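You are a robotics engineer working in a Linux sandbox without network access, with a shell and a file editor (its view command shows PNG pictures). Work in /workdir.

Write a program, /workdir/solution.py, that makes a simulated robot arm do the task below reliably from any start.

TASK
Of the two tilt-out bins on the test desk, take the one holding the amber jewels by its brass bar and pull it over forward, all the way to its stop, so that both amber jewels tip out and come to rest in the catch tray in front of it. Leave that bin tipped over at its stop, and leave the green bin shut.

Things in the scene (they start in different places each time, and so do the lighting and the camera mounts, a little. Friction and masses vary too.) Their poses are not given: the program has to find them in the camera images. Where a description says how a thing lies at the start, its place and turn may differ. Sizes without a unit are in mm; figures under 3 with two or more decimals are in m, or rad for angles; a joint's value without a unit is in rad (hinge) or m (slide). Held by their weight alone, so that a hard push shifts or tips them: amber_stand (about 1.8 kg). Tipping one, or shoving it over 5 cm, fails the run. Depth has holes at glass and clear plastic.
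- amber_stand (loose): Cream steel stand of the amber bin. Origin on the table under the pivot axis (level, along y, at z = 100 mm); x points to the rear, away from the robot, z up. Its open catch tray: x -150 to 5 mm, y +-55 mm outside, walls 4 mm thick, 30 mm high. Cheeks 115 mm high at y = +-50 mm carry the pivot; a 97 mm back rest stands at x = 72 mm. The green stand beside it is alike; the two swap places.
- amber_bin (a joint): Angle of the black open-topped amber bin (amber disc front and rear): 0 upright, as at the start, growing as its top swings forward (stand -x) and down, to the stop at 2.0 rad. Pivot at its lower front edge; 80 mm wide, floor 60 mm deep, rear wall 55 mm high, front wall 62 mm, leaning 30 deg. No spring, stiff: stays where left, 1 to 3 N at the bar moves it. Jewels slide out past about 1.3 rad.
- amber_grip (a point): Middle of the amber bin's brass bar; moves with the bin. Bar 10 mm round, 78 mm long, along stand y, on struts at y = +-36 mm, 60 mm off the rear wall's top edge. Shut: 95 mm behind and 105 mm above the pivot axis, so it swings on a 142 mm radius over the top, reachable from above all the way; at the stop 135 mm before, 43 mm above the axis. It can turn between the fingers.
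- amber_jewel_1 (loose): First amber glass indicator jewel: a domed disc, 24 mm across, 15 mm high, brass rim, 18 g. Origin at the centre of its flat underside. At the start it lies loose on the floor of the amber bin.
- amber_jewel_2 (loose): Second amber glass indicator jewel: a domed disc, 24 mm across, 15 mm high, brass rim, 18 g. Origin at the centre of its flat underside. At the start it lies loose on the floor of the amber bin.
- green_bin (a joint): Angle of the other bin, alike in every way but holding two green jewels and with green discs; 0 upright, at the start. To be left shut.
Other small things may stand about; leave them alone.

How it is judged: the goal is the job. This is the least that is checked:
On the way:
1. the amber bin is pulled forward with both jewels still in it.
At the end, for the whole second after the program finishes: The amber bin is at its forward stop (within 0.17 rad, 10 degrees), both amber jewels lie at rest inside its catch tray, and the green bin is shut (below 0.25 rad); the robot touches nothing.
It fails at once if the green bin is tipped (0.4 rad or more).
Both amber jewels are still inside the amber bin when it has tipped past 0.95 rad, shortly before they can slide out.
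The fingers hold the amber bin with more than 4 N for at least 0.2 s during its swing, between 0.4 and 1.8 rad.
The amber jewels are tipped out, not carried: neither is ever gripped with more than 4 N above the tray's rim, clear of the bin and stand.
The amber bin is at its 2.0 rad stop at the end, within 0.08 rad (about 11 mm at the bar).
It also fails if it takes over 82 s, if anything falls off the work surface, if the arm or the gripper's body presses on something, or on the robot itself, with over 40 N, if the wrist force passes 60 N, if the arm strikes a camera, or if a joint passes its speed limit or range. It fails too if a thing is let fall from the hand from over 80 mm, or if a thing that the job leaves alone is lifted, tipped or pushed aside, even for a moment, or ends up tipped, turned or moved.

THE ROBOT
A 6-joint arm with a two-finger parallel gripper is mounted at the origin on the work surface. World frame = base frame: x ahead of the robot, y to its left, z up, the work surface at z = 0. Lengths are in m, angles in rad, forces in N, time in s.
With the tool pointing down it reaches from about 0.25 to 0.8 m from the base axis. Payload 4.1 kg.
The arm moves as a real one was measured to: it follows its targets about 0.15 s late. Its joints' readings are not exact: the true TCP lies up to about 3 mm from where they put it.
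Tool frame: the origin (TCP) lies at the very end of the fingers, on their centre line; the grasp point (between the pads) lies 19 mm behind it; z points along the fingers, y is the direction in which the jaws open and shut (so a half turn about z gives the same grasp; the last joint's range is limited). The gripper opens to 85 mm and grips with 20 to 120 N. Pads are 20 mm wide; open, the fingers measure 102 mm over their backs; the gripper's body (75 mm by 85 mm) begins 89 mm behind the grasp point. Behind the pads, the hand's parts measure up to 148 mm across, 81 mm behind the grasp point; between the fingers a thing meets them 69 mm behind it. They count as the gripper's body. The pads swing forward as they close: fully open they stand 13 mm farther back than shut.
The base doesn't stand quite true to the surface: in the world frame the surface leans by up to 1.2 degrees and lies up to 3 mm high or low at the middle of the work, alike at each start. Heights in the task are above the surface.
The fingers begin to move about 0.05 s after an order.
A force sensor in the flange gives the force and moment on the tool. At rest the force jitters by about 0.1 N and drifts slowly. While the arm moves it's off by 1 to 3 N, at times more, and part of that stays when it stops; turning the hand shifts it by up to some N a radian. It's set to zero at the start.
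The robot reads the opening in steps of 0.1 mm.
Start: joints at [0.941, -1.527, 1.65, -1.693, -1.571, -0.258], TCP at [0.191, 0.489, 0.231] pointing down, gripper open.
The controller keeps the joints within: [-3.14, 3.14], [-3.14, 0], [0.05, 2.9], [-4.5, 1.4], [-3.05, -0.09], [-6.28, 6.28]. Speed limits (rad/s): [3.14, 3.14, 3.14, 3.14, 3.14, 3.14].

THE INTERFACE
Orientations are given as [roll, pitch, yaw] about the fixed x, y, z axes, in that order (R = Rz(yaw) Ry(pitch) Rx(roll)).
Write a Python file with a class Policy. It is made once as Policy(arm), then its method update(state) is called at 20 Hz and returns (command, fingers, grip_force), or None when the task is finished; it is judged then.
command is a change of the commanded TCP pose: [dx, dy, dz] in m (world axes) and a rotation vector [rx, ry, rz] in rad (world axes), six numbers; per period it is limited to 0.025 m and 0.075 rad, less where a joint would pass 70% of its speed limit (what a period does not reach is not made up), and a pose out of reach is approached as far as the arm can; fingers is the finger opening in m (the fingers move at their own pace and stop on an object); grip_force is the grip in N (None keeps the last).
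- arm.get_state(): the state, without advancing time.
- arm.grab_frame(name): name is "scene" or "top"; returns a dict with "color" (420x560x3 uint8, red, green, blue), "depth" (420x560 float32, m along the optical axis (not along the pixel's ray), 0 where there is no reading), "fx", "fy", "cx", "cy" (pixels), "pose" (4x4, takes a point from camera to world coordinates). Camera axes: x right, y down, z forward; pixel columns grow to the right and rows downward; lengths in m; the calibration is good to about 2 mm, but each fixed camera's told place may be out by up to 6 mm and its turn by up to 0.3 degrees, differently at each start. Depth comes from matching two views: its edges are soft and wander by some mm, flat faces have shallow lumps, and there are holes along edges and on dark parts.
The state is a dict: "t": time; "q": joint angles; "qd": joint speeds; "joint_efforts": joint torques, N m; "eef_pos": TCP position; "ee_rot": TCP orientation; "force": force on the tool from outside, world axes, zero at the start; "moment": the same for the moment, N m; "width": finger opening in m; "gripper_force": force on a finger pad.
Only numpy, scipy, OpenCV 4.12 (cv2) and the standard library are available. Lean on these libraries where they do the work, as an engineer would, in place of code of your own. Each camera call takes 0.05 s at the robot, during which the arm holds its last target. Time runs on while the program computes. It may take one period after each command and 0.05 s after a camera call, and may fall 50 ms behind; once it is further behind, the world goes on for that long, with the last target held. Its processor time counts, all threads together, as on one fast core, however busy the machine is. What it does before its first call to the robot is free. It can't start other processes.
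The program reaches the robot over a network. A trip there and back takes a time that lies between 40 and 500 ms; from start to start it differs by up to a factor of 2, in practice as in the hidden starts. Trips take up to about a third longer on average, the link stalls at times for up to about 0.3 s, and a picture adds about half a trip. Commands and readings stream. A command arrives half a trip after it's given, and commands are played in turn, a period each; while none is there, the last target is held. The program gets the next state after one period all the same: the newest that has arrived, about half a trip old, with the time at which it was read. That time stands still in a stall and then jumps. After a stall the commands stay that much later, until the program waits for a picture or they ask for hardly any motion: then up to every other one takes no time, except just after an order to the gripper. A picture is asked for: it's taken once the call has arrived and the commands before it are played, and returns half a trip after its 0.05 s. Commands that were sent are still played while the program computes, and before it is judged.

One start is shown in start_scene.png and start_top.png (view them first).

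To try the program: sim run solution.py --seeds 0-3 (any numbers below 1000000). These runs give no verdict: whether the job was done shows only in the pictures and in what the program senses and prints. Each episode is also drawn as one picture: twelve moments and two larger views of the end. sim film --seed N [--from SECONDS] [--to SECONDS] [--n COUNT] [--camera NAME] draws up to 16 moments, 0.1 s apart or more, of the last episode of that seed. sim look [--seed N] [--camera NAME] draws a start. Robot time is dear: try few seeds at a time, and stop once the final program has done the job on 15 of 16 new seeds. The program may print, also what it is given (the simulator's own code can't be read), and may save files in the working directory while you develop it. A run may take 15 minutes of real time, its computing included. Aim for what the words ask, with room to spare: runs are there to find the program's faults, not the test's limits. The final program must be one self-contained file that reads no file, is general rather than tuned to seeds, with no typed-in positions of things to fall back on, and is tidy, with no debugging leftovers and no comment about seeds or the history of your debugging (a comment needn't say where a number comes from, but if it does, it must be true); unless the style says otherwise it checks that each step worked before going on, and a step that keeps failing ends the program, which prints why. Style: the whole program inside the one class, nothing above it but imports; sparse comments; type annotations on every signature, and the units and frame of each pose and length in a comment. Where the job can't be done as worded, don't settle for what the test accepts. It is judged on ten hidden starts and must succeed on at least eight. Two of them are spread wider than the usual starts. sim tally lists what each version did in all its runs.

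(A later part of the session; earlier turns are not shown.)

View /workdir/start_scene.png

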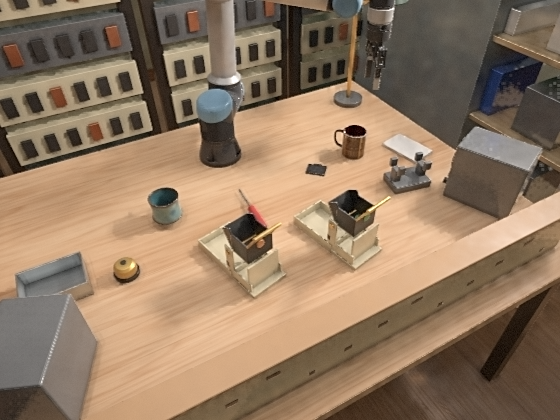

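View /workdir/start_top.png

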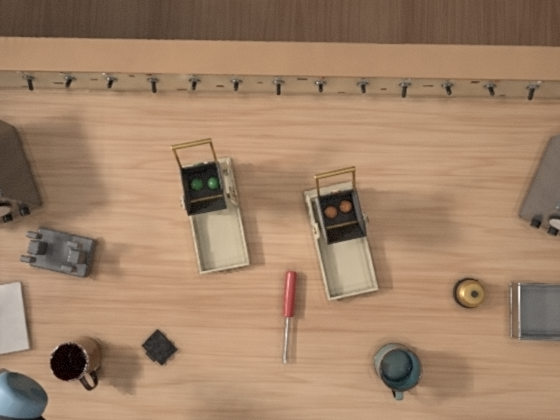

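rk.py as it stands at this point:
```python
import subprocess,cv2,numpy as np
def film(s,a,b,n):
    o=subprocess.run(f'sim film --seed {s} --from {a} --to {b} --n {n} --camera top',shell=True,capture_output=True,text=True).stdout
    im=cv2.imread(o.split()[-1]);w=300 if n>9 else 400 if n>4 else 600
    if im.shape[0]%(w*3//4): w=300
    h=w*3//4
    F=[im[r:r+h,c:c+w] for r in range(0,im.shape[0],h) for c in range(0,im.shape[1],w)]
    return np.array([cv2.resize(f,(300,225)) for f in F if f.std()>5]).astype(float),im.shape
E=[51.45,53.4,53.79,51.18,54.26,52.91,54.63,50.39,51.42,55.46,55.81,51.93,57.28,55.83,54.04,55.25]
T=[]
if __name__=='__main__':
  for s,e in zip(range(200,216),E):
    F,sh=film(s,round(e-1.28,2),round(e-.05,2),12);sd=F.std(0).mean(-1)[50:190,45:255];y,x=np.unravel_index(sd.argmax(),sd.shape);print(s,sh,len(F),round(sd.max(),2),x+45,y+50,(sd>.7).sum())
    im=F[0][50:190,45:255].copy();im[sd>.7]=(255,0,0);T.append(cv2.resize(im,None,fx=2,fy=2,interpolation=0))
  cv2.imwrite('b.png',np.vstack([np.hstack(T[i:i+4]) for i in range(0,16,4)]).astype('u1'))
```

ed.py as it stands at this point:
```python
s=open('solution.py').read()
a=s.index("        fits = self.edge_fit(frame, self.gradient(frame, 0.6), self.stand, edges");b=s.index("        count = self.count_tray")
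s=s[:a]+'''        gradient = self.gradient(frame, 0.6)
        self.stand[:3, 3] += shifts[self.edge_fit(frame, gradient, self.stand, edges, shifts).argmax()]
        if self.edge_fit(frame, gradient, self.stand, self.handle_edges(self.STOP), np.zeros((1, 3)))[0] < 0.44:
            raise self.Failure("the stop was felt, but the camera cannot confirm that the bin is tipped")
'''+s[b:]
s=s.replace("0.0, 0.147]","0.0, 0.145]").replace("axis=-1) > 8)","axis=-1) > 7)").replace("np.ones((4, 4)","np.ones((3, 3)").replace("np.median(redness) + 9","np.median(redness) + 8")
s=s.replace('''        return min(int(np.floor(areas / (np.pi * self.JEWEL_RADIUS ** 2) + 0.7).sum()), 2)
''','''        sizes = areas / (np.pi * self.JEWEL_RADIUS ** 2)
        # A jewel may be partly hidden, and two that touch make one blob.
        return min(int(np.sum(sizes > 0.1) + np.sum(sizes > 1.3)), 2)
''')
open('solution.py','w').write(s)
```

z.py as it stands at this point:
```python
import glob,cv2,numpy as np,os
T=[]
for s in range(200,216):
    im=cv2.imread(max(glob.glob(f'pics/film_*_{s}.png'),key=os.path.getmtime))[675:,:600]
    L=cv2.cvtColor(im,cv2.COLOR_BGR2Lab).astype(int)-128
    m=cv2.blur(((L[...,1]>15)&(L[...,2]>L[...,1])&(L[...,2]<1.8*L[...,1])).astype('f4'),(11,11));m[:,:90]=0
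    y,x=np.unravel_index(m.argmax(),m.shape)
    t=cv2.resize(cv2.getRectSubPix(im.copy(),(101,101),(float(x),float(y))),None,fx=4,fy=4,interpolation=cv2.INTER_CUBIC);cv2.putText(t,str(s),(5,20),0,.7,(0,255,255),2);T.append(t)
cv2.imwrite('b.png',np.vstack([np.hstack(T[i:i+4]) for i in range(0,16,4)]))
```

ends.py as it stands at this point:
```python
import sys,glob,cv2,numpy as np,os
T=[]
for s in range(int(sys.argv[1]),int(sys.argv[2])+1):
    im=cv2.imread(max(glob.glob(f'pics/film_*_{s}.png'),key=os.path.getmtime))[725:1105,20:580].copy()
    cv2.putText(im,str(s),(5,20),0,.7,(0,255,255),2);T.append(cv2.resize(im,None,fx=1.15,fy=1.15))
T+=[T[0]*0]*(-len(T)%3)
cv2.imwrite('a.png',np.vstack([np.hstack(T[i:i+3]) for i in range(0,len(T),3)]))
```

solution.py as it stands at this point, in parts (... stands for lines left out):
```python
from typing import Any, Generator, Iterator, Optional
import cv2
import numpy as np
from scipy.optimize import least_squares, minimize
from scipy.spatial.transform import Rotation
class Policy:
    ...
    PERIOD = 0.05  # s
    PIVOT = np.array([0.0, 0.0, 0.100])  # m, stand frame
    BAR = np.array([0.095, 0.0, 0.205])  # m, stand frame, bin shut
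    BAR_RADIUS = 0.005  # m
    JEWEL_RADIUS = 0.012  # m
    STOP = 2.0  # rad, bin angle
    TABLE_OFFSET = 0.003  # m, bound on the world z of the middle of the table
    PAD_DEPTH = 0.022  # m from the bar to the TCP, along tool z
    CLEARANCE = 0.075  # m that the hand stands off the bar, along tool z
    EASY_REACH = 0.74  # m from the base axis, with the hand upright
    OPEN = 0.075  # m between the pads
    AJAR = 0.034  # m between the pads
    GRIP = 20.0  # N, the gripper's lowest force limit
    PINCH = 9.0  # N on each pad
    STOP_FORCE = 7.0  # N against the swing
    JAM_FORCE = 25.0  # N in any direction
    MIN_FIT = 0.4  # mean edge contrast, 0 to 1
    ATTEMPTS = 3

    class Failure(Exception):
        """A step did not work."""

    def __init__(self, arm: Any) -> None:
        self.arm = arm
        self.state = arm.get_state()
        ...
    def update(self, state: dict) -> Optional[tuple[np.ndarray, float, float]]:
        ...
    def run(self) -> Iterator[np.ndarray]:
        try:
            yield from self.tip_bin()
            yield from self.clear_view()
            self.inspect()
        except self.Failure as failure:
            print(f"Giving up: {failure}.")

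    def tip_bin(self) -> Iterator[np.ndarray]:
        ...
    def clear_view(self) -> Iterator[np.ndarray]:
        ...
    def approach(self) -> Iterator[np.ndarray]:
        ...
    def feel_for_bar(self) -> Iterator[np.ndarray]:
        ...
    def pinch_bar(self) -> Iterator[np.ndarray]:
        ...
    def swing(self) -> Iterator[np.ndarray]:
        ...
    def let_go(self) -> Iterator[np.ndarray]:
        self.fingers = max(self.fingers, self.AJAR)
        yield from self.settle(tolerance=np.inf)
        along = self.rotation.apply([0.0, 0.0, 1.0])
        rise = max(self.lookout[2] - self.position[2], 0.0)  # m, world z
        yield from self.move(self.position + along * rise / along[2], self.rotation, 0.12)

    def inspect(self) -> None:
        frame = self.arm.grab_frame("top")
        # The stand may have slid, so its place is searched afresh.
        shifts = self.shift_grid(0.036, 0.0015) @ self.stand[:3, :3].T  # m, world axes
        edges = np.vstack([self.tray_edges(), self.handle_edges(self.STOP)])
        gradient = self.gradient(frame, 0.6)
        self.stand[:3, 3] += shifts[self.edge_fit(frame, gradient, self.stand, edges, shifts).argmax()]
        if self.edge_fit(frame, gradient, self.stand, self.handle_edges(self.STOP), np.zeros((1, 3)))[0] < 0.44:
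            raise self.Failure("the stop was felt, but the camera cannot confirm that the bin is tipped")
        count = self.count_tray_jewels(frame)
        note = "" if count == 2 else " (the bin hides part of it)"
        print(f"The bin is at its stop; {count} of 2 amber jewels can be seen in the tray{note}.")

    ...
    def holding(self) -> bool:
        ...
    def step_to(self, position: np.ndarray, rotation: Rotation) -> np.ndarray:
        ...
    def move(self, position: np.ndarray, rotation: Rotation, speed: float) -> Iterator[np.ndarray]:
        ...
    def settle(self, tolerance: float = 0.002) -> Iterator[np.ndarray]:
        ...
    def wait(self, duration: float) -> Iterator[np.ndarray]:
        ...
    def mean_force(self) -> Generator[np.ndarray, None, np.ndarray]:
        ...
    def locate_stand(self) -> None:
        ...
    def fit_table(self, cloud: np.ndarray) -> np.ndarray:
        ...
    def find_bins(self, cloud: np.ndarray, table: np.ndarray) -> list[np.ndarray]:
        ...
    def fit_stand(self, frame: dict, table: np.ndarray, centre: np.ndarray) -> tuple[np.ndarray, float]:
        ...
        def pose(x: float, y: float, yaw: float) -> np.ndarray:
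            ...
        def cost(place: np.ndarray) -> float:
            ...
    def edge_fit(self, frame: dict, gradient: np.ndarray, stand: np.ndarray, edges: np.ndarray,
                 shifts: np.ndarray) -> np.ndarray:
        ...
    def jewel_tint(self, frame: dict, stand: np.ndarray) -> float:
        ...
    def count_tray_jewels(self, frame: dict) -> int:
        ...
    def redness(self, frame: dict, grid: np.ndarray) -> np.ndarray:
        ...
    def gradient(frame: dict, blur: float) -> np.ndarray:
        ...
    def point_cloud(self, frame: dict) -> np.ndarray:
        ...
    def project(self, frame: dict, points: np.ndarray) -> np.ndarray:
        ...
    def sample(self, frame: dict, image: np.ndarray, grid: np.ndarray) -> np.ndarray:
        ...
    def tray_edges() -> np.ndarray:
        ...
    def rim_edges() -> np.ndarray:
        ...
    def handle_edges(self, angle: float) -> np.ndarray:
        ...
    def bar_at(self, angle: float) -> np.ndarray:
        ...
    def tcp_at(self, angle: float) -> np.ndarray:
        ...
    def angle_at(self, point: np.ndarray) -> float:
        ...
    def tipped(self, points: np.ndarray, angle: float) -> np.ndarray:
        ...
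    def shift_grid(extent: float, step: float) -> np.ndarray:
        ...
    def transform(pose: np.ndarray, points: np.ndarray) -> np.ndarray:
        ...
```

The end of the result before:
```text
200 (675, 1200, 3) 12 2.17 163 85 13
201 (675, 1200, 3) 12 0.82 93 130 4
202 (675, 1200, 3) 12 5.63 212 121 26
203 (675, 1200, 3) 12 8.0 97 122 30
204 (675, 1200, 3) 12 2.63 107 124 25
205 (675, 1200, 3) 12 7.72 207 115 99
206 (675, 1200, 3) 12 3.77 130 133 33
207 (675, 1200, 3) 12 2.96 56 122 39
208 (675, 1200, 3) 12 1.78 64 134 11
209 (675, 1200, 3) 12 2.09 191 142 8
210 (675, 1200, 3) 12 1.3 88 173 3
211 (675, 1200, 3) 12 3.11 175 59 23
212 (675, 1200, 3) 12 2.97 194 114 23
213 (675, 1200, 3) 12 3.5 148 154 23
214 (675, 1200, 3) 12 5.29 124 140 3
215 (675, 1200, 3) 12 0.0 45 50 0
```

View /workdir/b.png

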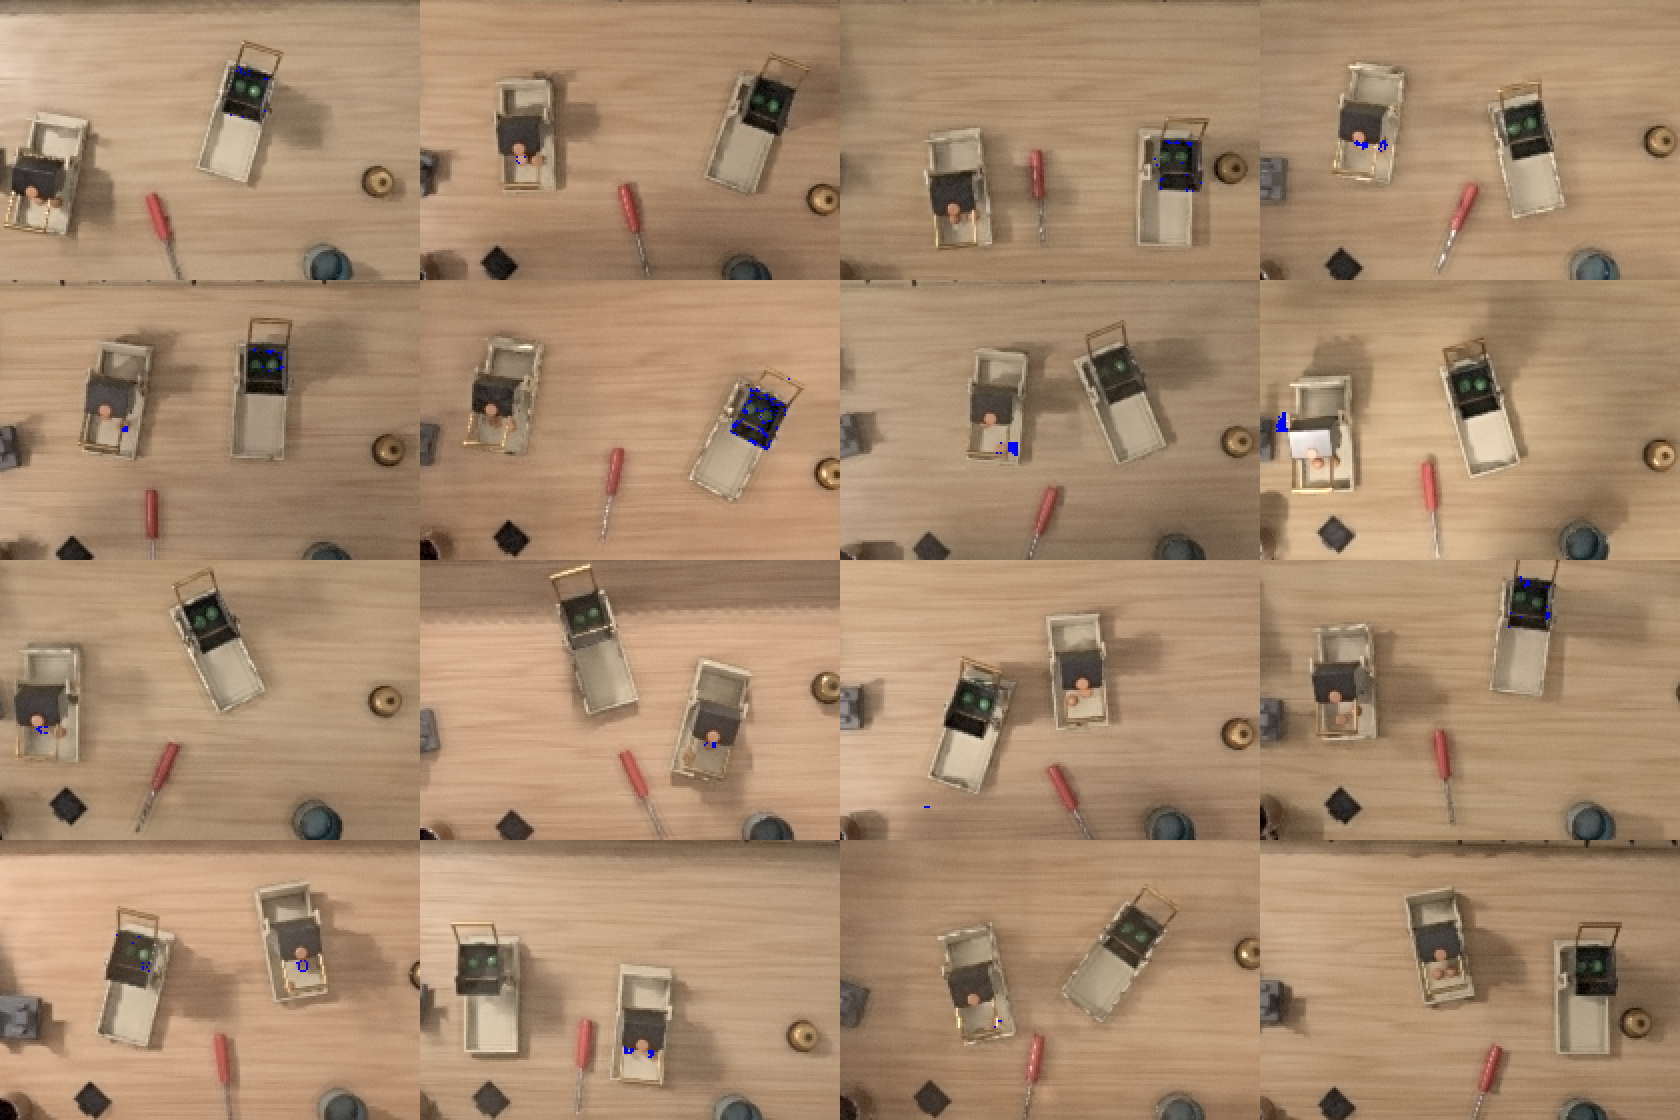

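```bash
cd /workdir; cat solution.py wrap.txt > dev2.py; cat >> dev2.py <<'E'
_Q=Policy
class Policy(_Q):
    def run(s):
        yield from super().run()
        while s.state['t']<78:
            s.arm.grab_frame('top');yield np.zeros(6)
E
sim run dev2.py --seeds 203 | grep -v tint; sim run dev2.py --seeds 213| grep -v tint; cat > dk.py <<'E'
from rk import *
import pickle,glob
from solution import Policy
p=Policy.__new__(Policy);rows=[]
for s,fn in zip((203,213),sorted(glob.glob('data/r_*'))[-2:]):
    d=pickle.load(open(fn,'rb'));uv=p.project(d['frames'][0][1],p.transform(d['stand'],np.array([-.09,0,.01])));x,y=(uv*300/560).astype(int)
    for t in (48,51,54,58,62,66,70,74,77):
        F,_=film(s,t,t+1.23,12);sd=F.std(0).mean(-1)[y-11:y+12,x-12:x+13];print(s,t,round(sd.max(),2),round(sd.sum(),1))
    fr=[f for n,f in d['frames'][1:] if n=='top']
    for part in (fr[:7],fr[-7:]): rows.append(np.hstack([cv2.resize(cv2.getRectSubPix(f['color'][...,::-1].copy(),(45,45),tuple(np.round(uv))),None,fx=6,fy=6,interpolation=cv2.INTER_CUBIC) for f in part]))
cv2.imwrite('a.png',np.vstack(rows))
E
python3 dk.py
```

View /workdir/a.png

```text
seed 203: stopped at 79.24 s: the program stopped with an error, or used up its computing time (79.24 s, 0.89 s of it while the program computed)
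  peaks (forces smoothed over 0.04 s; joint_speed as a share of its limit): {'wrist_N': 24.37, 'joint_speed': 0.19}
  printed:
    Traceback (most recent call last):
      File "/workdir/dev2.py", line 448, in update
        pickle.dump(dict(log=s.log,frames=s.frames,stand=s.stand),open(fn,'wb'))
        ~~~~~~~~~~~^^^^^^^^^^^^^^^^^^^^^^^^^^^^^^^^^^^^^^^^^^^^^^^^^^^^^^^^^^^^^
    OSError: [Errno 27] File too large
    felt [ 1.7 -0.  -0. ] give [ 0.7 -1.3  2.3] stop 2.003 maxF 5.0 grip 8.7
    The bin is at its stop; 2 of 2 amber jewels can be seen in the tray.
    slid [0.9 0.2 2.3]
    /workdir/data/r_1799216778458713708.pkl
seed 203 drawn, picture: /workdir/pics/film_38_203.png
1 run
seed 213: ran (80.55 s, 0.83 s of it while the program computed)
  peaks (forces smoothed over 0.04 s; joint_speed as a share of its limit): {'wrist_N': 24.35, 'joint_speed': 0.26}
  printed:
    felt [ 3. -0.  0.] give [0.5 1.9 2.1] stop 2.036 maxF 6.0 grip 9.4
    The bin is at its stop; 2 of 2 amber jewels can be seen in the tray.
    slid [-1.   3.4  2.1]
    /workdir/data/r_1799216882391471120.pkl
seed 213 drawn, picture: /workdir/pics/film_39_213.png
1 run
Traceback (most recent call last):
  File "/workdir/dk.py", line 6, in <module>
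    d=pickle.load(open(fn,'rb'));uv=p.project(d['frames'][0][1],p.transform(d['stand'],np.array([-.09,0,.01])));x,y=(uv*300/560).astype(int)
_pickle.UnpicklingError: pickle data was truncated
```

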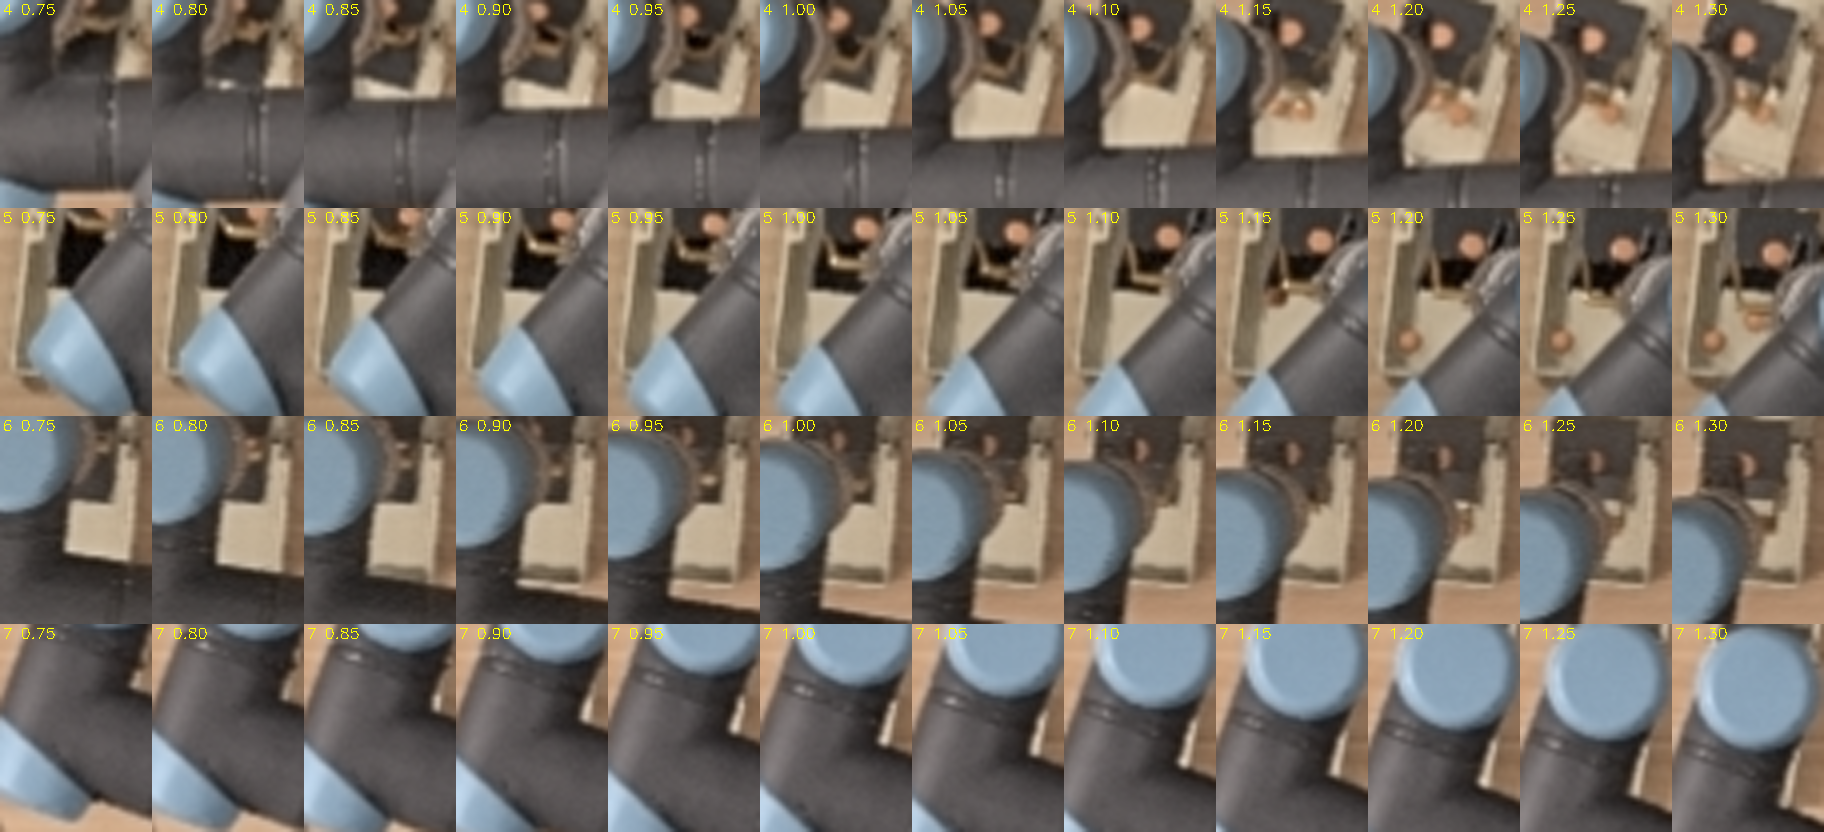

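```bash
cd /workdir; rm data/r_1799216778458713708.pkl; cat > dk.py <<'E'
from rk import *
import pickle,glob
from solution import Policy
p=Policy.__new__(Policy);rows=[]
for s,x,y in ((203,101,124),(213,152,156)):
    for t in (50,54,58,62,66,70,74,77.5):
        F,_=film(s,t,t+1.23,12);sd=F.std(0).mean(-1)[y-9:y+10,x-12:x+13];print(s,t,round(sd.max(),2),round(sd.sum(),1))
d=pickle.load(open(sorted(glob.glob('data/r_*'))[-1],'rb'));uv=p.project(d['frames'][0][1],p.transform(d['stand'],np.array([-.08,0,.01])))
fr=[f for n,f in d['frames'][1:] if n=='top']
for part in (fr[:7],fr[-7:]): rows.append(np.hstack([cv2.resize(cv2.getRectSubPix(f['color'][...,::-1].copy(),(45,45),tuple(np.round(uv))),None,fx=6,fy=6,interpolation=cv2.INTER_CUBIC) for f in part]))
cv2.imwrite('a.png',np.vstack(rows))
E
python3 dk.py
```

View /workdir/a.png

```text
203 50 9.66 91.0
203 54 5.96 80.6
203 58 6.38 77.6
203 62 5.92 83.2
203 66 6.43 74.4
203 70 5.47 58.5
203 74 4.84 45.4
203 77.5 4.05 41.3
213 50 70.24 9252.3
213 54 5.06 82.6
213 58 3.8 59.6
213 62 3.5 56.7
213 66 4.29 52.7
213 70 3.97 47.0
213 74 4.68 50.1
213 77.5 3.34 49.6
```

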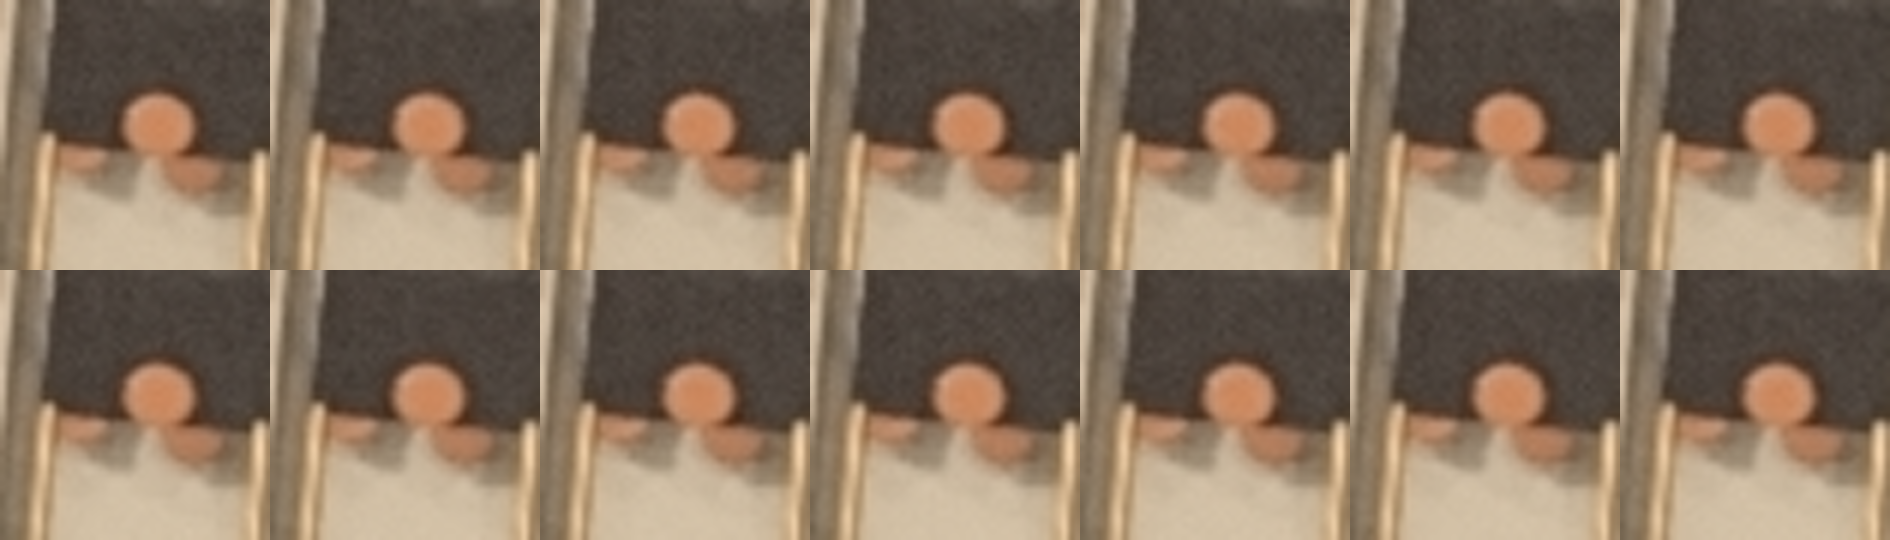

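```bash
cd /workdir; cat > sp.py <<'E'
from rk import *
np.set_printoptions(precision=2,suppress=True,linewidth=200)
for s,t,x,y in ((212,56,196,113),(206,53.35,127,134),(203,51,106,123),(203,77.5,106,123),(203,51,97,122),(203,77.5,97,122),(213,56,159,156),(213,77.5,159,156),(208,50.1,66,134),(204,53,106,124)):
    F,_=film(s,t,t+1.23,12);M=F.mean(0);gy,gx=np.gradient(M,axis=(0,1));sd=F.std(0).mean(-1)
    m=np.zeros(sd.shape,bool);m[y-4:y+5,x-4:x+5]=1;m&=sd>.5
    A=np.c_[gx[m].ravel(),gy[m].ravel()];B=(F-M)[:,m].reshape(len(F),-1)
    d=np.linalg.lstsq(A,B.T,rcond=None)[0]*4.2
    print(s,t,m.sum(),'mm rms',np.linalg.norm(d.std(1)).round(2));print(d)
E
python3 sp.py
```

```text
212 56 19 mm rms 0.14
[[ 0.04  0.12 -0.12 -0.05  0.07  0.04 -0.05 -0.03  0.07 -0.04 -0.09  0.05]
 [ 0.02  0.17 -0.12  0.1  -0.05  0.1  -0.23 -0.02 -0.06  0.18 -0.03 -0.06]]
206 53.35 25 mm rms 0.5
[[-0.38  0.71  0.71 -0.36 -0.33 -0.34 -0.32 -0.33 -0.34 -0.35  0.69  0.63]
 [ 0.11 -0.15 -0.14  0.12  0.05  0.03  0.15  0.06  0.05  0.09 -0.25 -0.12]]
203 51 16 mm rms 0.29
[[-0.03  0.06  0.   -0.03  0.11 -0.09 -0.09 -0.05  0.16 -0.06  0.05 -0.02]
 [ 0.04 -0.42 -0.22 -0.14  0.46 -0.27 -0.03 -0.08  0.2  -0.3   0.43  0.34]]
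203 77.5 5 mm rms 0.31
[[ 0.03  0.03  0.03 -0.14  0.05  0.04  0.03  0.04 -0.06 -0.15  0.04  0.04]
 [ 0.1   0.1   0.1   0.02  0.13  0.1   0.1   0.1  -1.    0.06  0.1   0.1 ]]
203 51 22 mm rms 0.32
[[-0.13  0.29 -0.13  0.08 -0.16  0.   -0.12  0.54 -0.13  0.07  0.02 -0.34]
 [ 0.23 -0.32 -0.55 -0.05  0.19  0.06  0.13  0.14  0.22  0.13 -0.07 -0.12]]
203 77.5 15 mm rms 0.22
[[ 0.11  0.11  0.11  0.11  0.11 -0.24  0.28  0.31 -0.22 -0.22 -0.22 -0.22]
 [-0.11 -0.11 -0.11 -0.11 -0.11  0.09  0.08  0.08  0.08  0.08  0.08  0.08]]
213 56 15 mm rms 0.41
[[-0.04 -0.18 -0.43 -0.24  0.4   0.14 -0.12 -0.25 -0.09  0.49  0.09  0.22]
 [ 0.36 -0.01 -0.59 -0.1  -0.04  0.03  0.22 -0.49 -0.05  0.54 -0.09  0.24]]
213 77.5 13 mm rms 0.38
[[ 0.17 -0.09  0.18  0.18  0.11  0.13 -0.47  0.23 -0.53  0.19  0.43 -0.53]
 [-0.23 -0.08 -0.03 -0.03 -0.09  0.29 -0.25  0.23 -0.08 -0.13  0.49 -0.08]]
208 50.1 13 mm rms 0.18
[[ 0.02 -0.19  0.22  0.32 -0.25 -0.05  0.05 -0.11  0.    0.22 -0.06 -0.17]
 [ 0.06  0.1  -0.03  0.03 -0.05 -0.01  0.06 -0.08  0.1  -0.16 -0.04  0.02]]
204 53 8 mm rms 0.32
[[-0.32 -0.6  -0.24  0.03 -0.05 -0.04  0.27  0.34  0.24  0.21  0.26 -0.1 ]
 [ 0.27  0.11  0.07 -0.04  0.29 -0.16  0.01  0.02 -0.21 -0.15 -0.1  -0.12]]
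```

```bash
cd /workdir; cat > ed.py <<'E'
s=open('solution.py').read()
if 'FINISH_BY' not in s:
    s=s.replace("    ATTEMPTS = 3\n","    FINISH_BY = 72.0  # s after the start\n    ATTEMPTS = 3\n")
    s=s.replace("            self.inspect()\n","            yield from self.let_jewels_settle()\n            self.inspect()\n")
    s=s.replace("    def inspect(",'''    def let_jewels_settle(self) -> Iterator[np.ndarray]:
        """Uses the spare time: a jewel that lands on its dome rocks for a long while."""
        while self.state["t"] < self.FINISH_BY:
            yield np.zeros(6)

    def inspect(''')
open('solution.py','w').write(s)
E
python3 ed.py; cat solution.py > dev2.py; cat >> dev2.py <<'E'
_Q=Policy
class Policy(_Q):
    hit=False
    def update(s,st):
        if s.angle>1.5 and not s.hit: s.hit=True;s.fingers=0.03
        return super().update(st)
E
sim run dev2.py --seeds 2 | grep -v 'drawn\|printed'; sim run solution.py --seeds 300-303 | grep -v 'drawn\|printed'
```

```text
seed 2: ran (74.23 s, 0.89 s of it while the program computed)
  peaks (forces smoothed over 0.04 s; joint_speed as a share of its limit): {'wrist_N': 23.34, 'joint_speed': 0.21}
    Attempt 1 failed: the bar slipped out of the fingers.
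    The bin is at its stop; 2 of 2 amber jewels can be seen in the tray.
1 run
seed 300: ran (74.48 s, 1.3 s of it while the program computed)
  peaks (forces smoothed over 0.04 s; joint_speed as a share of its limit): {'wrist_N': 22.02, 'joint_speed': 0.26}
    The bin is at its stop; 2 of 2 amber jewels can be seen in the tray.
seed 301: ran (74.53 s, 0.78 s of it while the program computed)
  peaks (forces smoothed over 0.04 s; joint_speed as a share of its limit): {'wrist_N': 23.13, 'joint_speed': 0.26}
    The bin is at its stop; 2 of 2 amber jewels can be seen in the tray.
seed 302: ran (74.01 s, 0.85 s of it while the program computed)
  peaks (forces smoothed over 0.04 s; joint_speed as a share of its limit): {'wrist_N': 24.29, 'joint_speed': 0.21}
    The bin is at its stop; 2 of 2 amber jewels can be seen in the tray.
seed 303: ran (73.98 s, 0.79 s of it while the program computed)
  peaks (forces smoothed over 0.04 s; joint_speed as a share of its limit): {'wrist_N': 23.02, 'joint_speed': 0.23}
    The bin is at its stop; 2 of 2 amber jewels can be seen in the tray.
4 run
```

```bash
cd /workdir; for r in 304-309 310-315; do sim run solution.py --seeds $r | grep -v 'drawn\|printed'; done; sed -i 's/range(200,216)/range(300,316)/' z.py; python3 z.py; sed -i 's/fx=1.15,fy=1.15/fx=.8,fy=.8/' ends.py; python3 ends.py 300 315; sim tally | tail -3
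```

View /workdir/b.png

View /workdir/a.png

```text
seed 304: ran (74.18 s, 1.17 s of it while the program computed)
  peaks (forces smoothed over 0.04 s; joint_speed as a share of its limit): {'wrist_N': 24.55, 'joint_speed': 0.23}
    The bin is at its stop; 2 of 2 amber jewels can be seen in the tray.
seed 305: ran (74.38 s, 0.78 s of it while the program computed)
  peaks (forces smoothed over 0.04 s; joint_speed as a share of its limit): {'wrist_N': 22.77, 'joint_speed': 0.24}
    The bin is at its stop; 2 of 2 amber jewels can be seen in the tray.
seed 306: ran (74.36 s, 0.78 s of it while the program computed)
  peaks (forces smoothed over 0.04 s; joint_speed as a share of its limit): {'wrist_N': 22.43, 'joint_speed': 0.25}
    The bin is at its stop; 2 of 2 amber jewels can be seen in the tray.
seed 307: ran (74.18 s, 0.83 s of it while the program computed)
  peaks (forces smoothed over 0.04 s; joint_speed as a share of its limit): {'wrist_N': 24.36, 'joint_speed': 0.25}
    The bin is at its stop; 2 of 2 amber jewels can be seen in the tray.
seed 308: ran (74.29 s, 0.8 s of it while the program computed)
  peaks (forces smoothed over 0.04 s; joint_speed as a share of its limit): {'wrist_N': 23.35, 'joint_speed': 0.21}
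    The bin is at its stop; 2 of 2 amber jewels can be seen in the tray.
seed 309: ran (74.32 s, 0.81 s of it while the program computed)
  peaks (forces smoothed over 0.04 s; joint_speed as a share of its limit): {'wrist_N': 22.3, 'joint_speed': 0.22}
    The bin is at its stop; 2 of 2 amber jewels can be seen in the tray.
6 run
seed 310: ran (74.02 s, 0.78 s of it while the program computed)
  peaks (forces smoothed over 0.04 s; joint_speed as a share of its limit): {'wrist_N': 23.29, 'joint_speed': 0.24}
    The bin is at its stop; 2 of 2 amber jewels can be seen in the tray.
seed 311: ran (74.18 s, 1.43 s of it while the program computed)
  peaks (forces smoothed over 0.04 s; joint_speed as a share of its limit): {'wrist_N': 22.89, 'joint_speed': 0.23}
    The bin is at its stop; 2 of 2 amber jewels can be seen in the tray.
seed 312: ran (74.06 s, 1.07 s of it while the program computed)
  peaks (forces smoothed over 0.04 s; joint_speed as a share of its limit): {'wrist_N': 23.93, 'joint_speed': 0.21}
    The bin is at its stop; 1 of 2 amber jewels can be seen in the tray (the bin hides part of it).
seed 313: ran (74.38 s, 0.72 s of it while the program computed)
  peaks (forces smoothed over 0.04 s; joint_speed as a share of its limit): {'wrist_N': 27.14, 'joint_speed': 0.2}
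    The bin is at its stop; 2 of 2 amber jewels can be seen in the tray.
seed 314: ran (74.23 s, 0.73 s of it while the program computed)
  peaks (forces smoothed over 0.04 s; joint_speed as a share of its limit): {'wrist_N': 20.68, 'joint_speed': 0.21}
    The bin is at its stop; 2 of 2 amber jewels can be seen in the tray.
seed 315: ran (74.06 s, 0.82 s of it while the program computed)
  peaks (forces smoothed over 0.04 s; joint_speed as a share of its limit): {'wrist_N': 25.59, 'joint_speed': 0.25}
    The bin is at its stop; 2 of 2 amber jewels can be seen in the tray.
6 run
version 8, dev2.py: 2 runs, on seeds 203,213; peak wrist force 24 N, highest fall 68 mm, largest shift of a thing to be left alone 0 mm
version 9, dev2.py: 1 runs, on seeds 2; peak wrist force 23 N, highest fall 63 mm, largest shift of a thing to be left alone 0 mm
version 10, solution.py as it stands: 16 runs, on seeds 300-315; peak wrist force 27 N, highest fall 73 mm, largest shift of a thing to be left alone 0 mm
```

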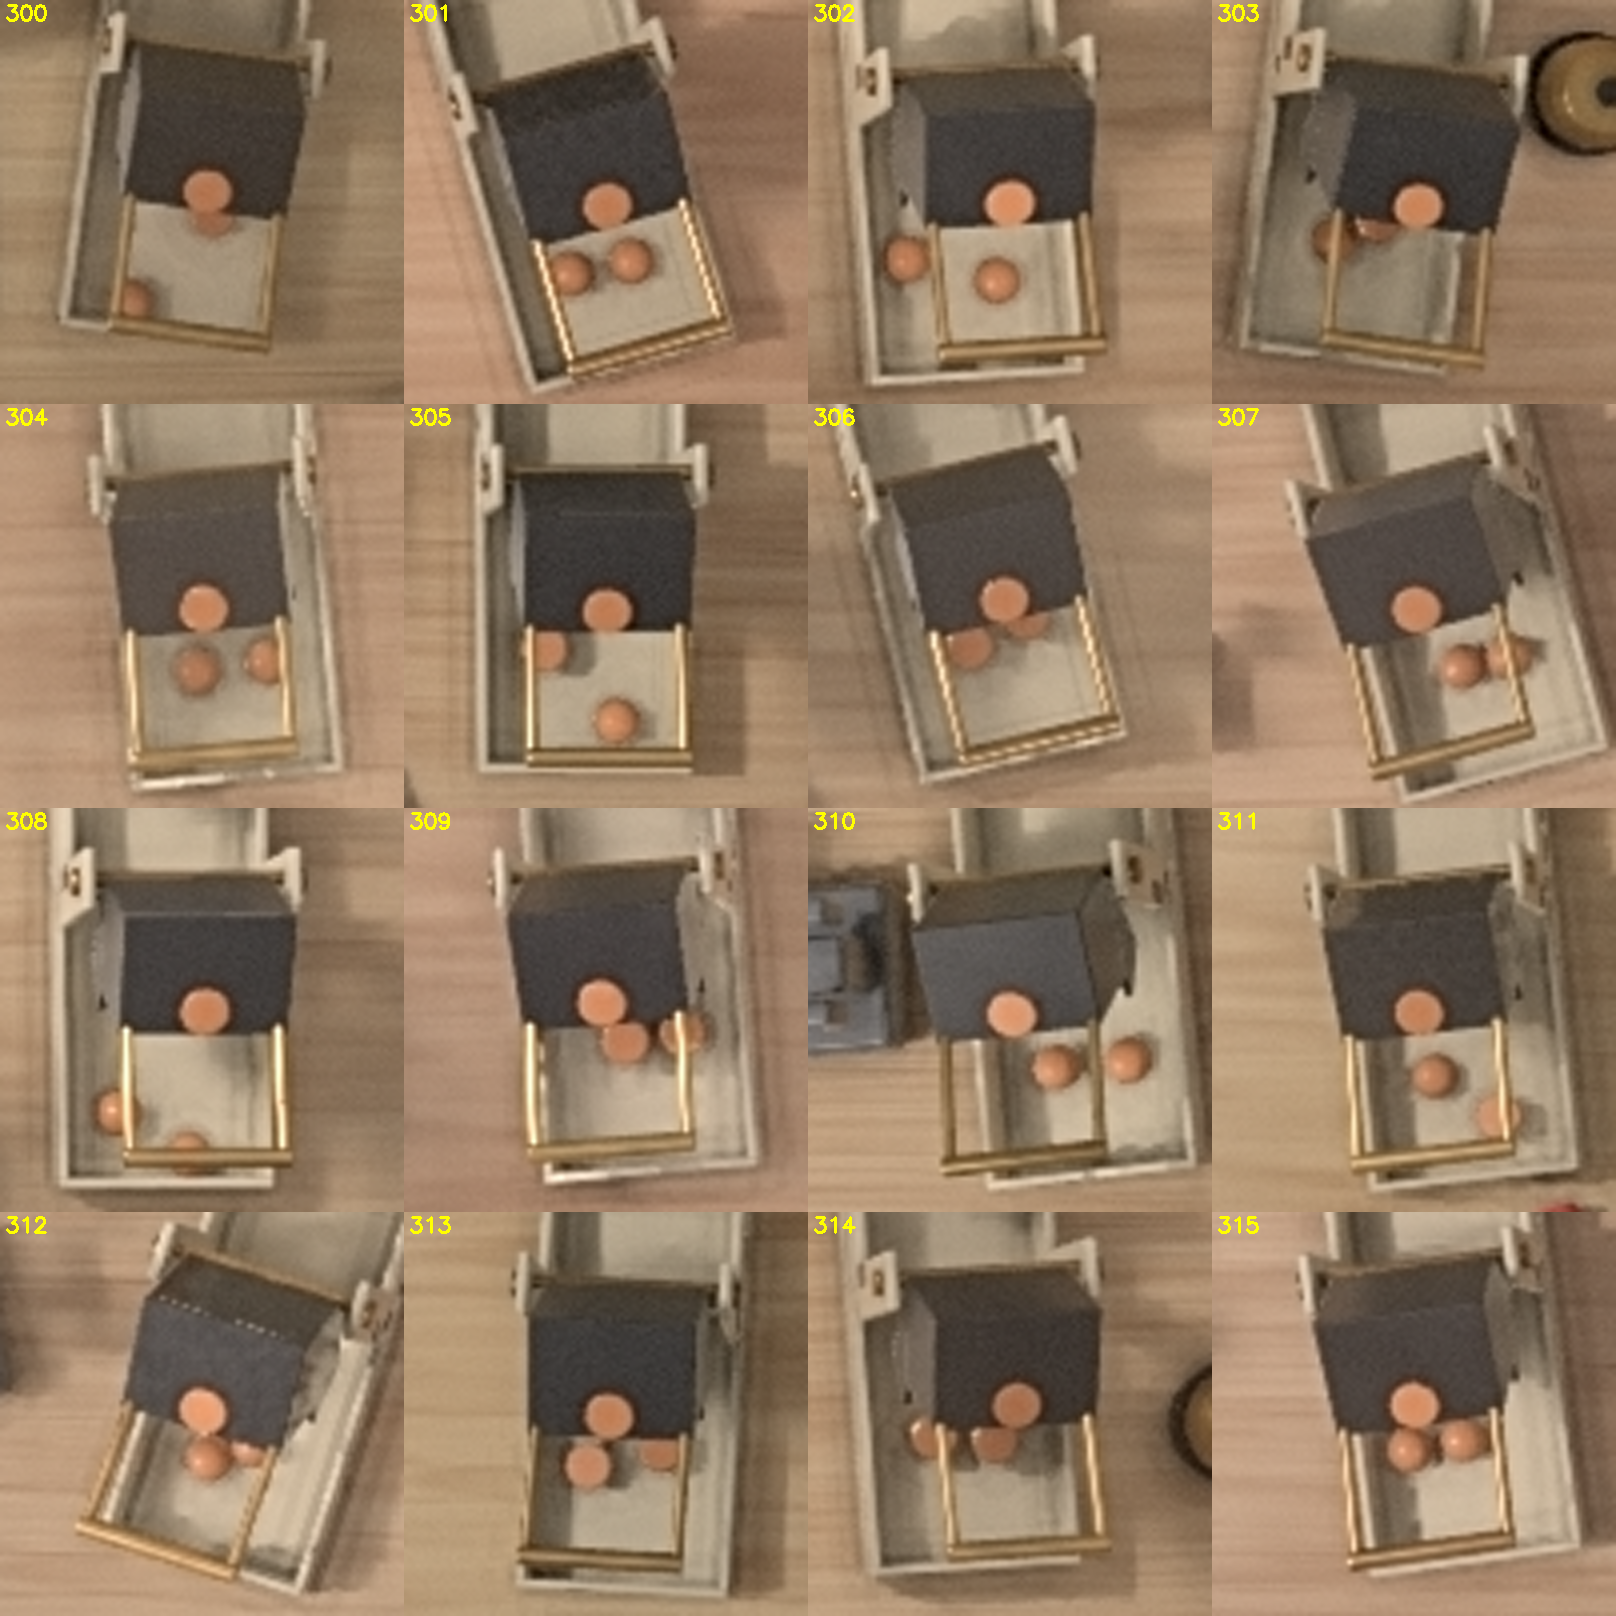

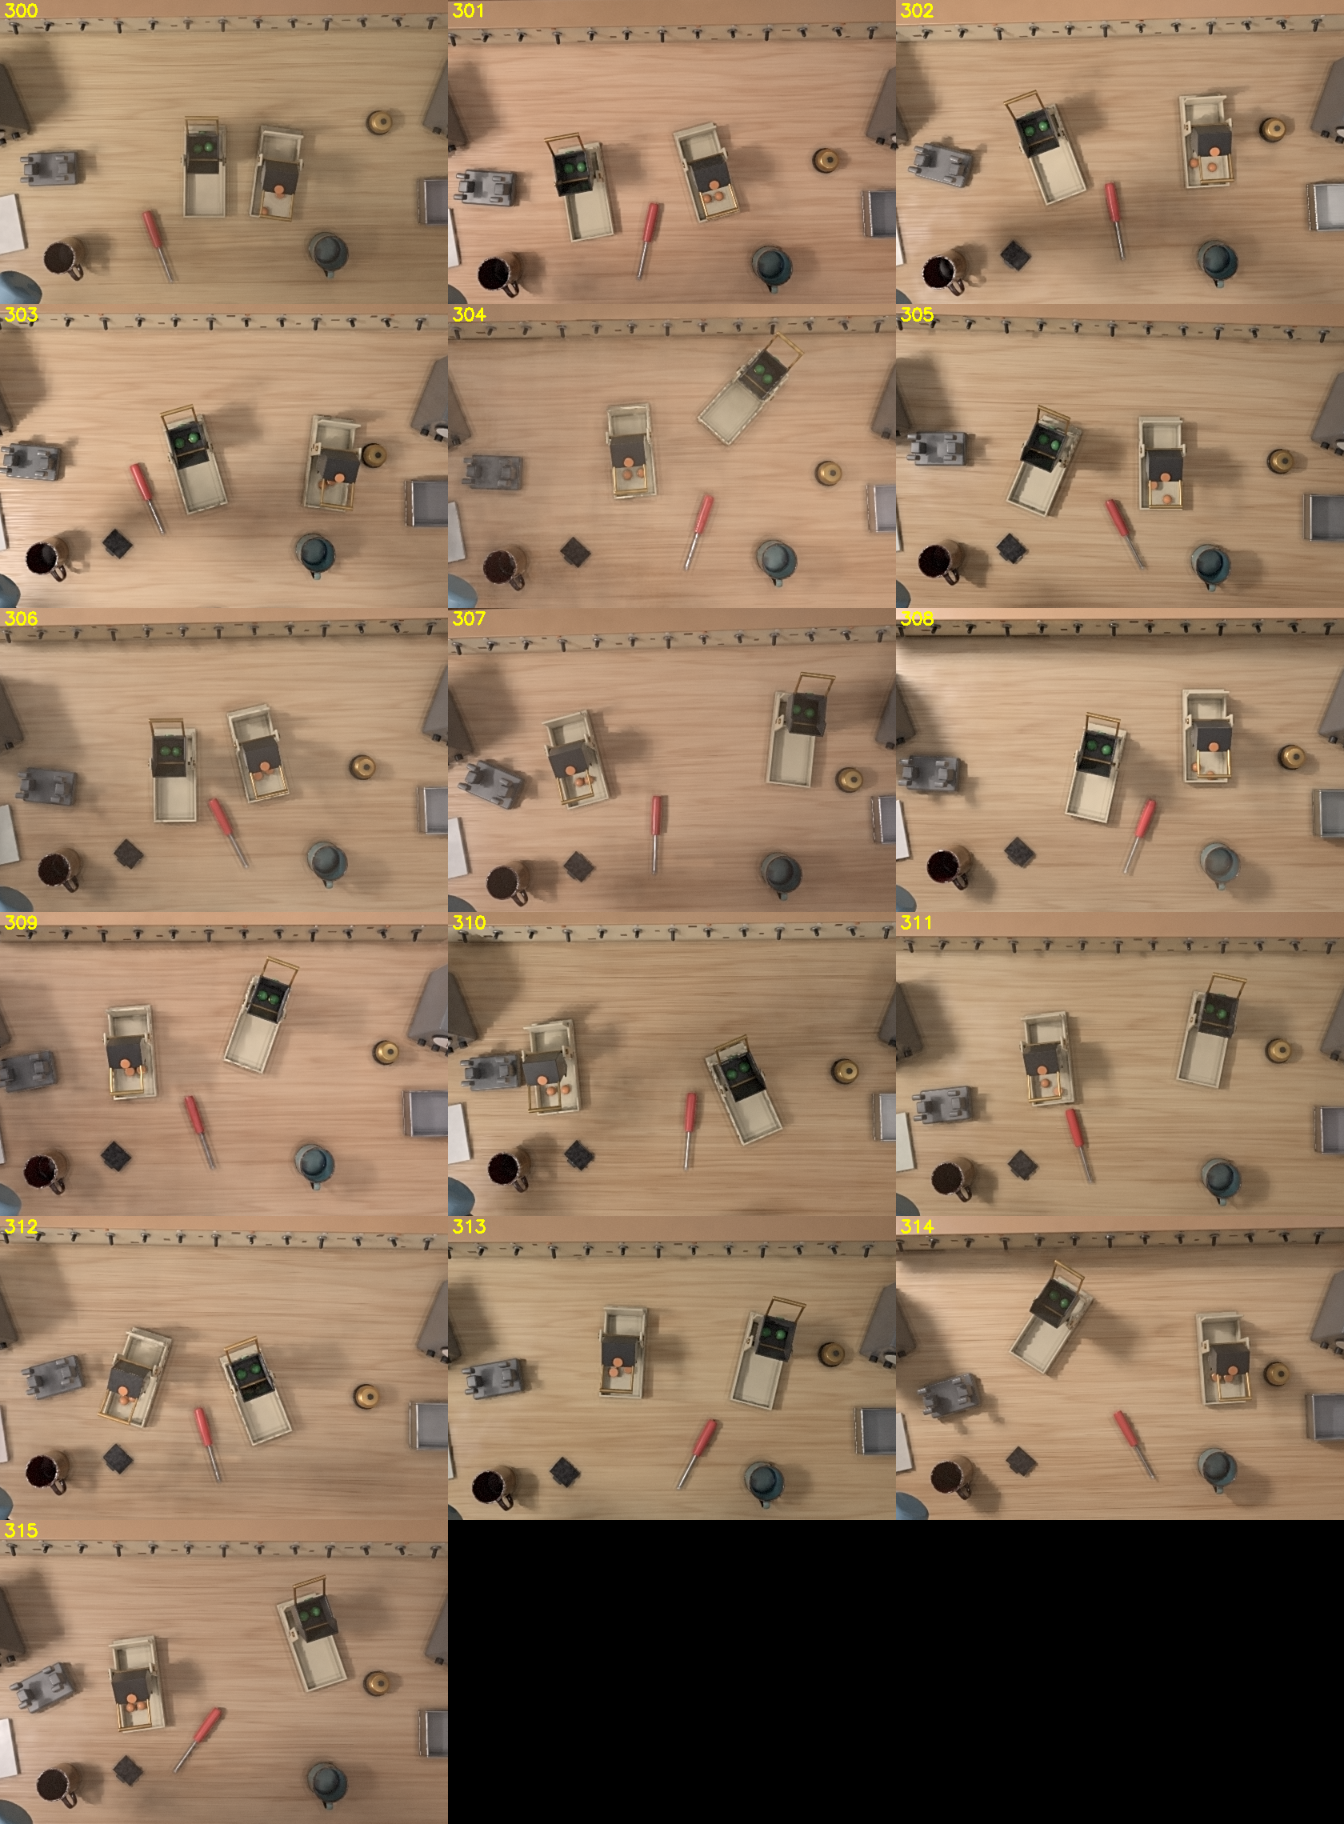

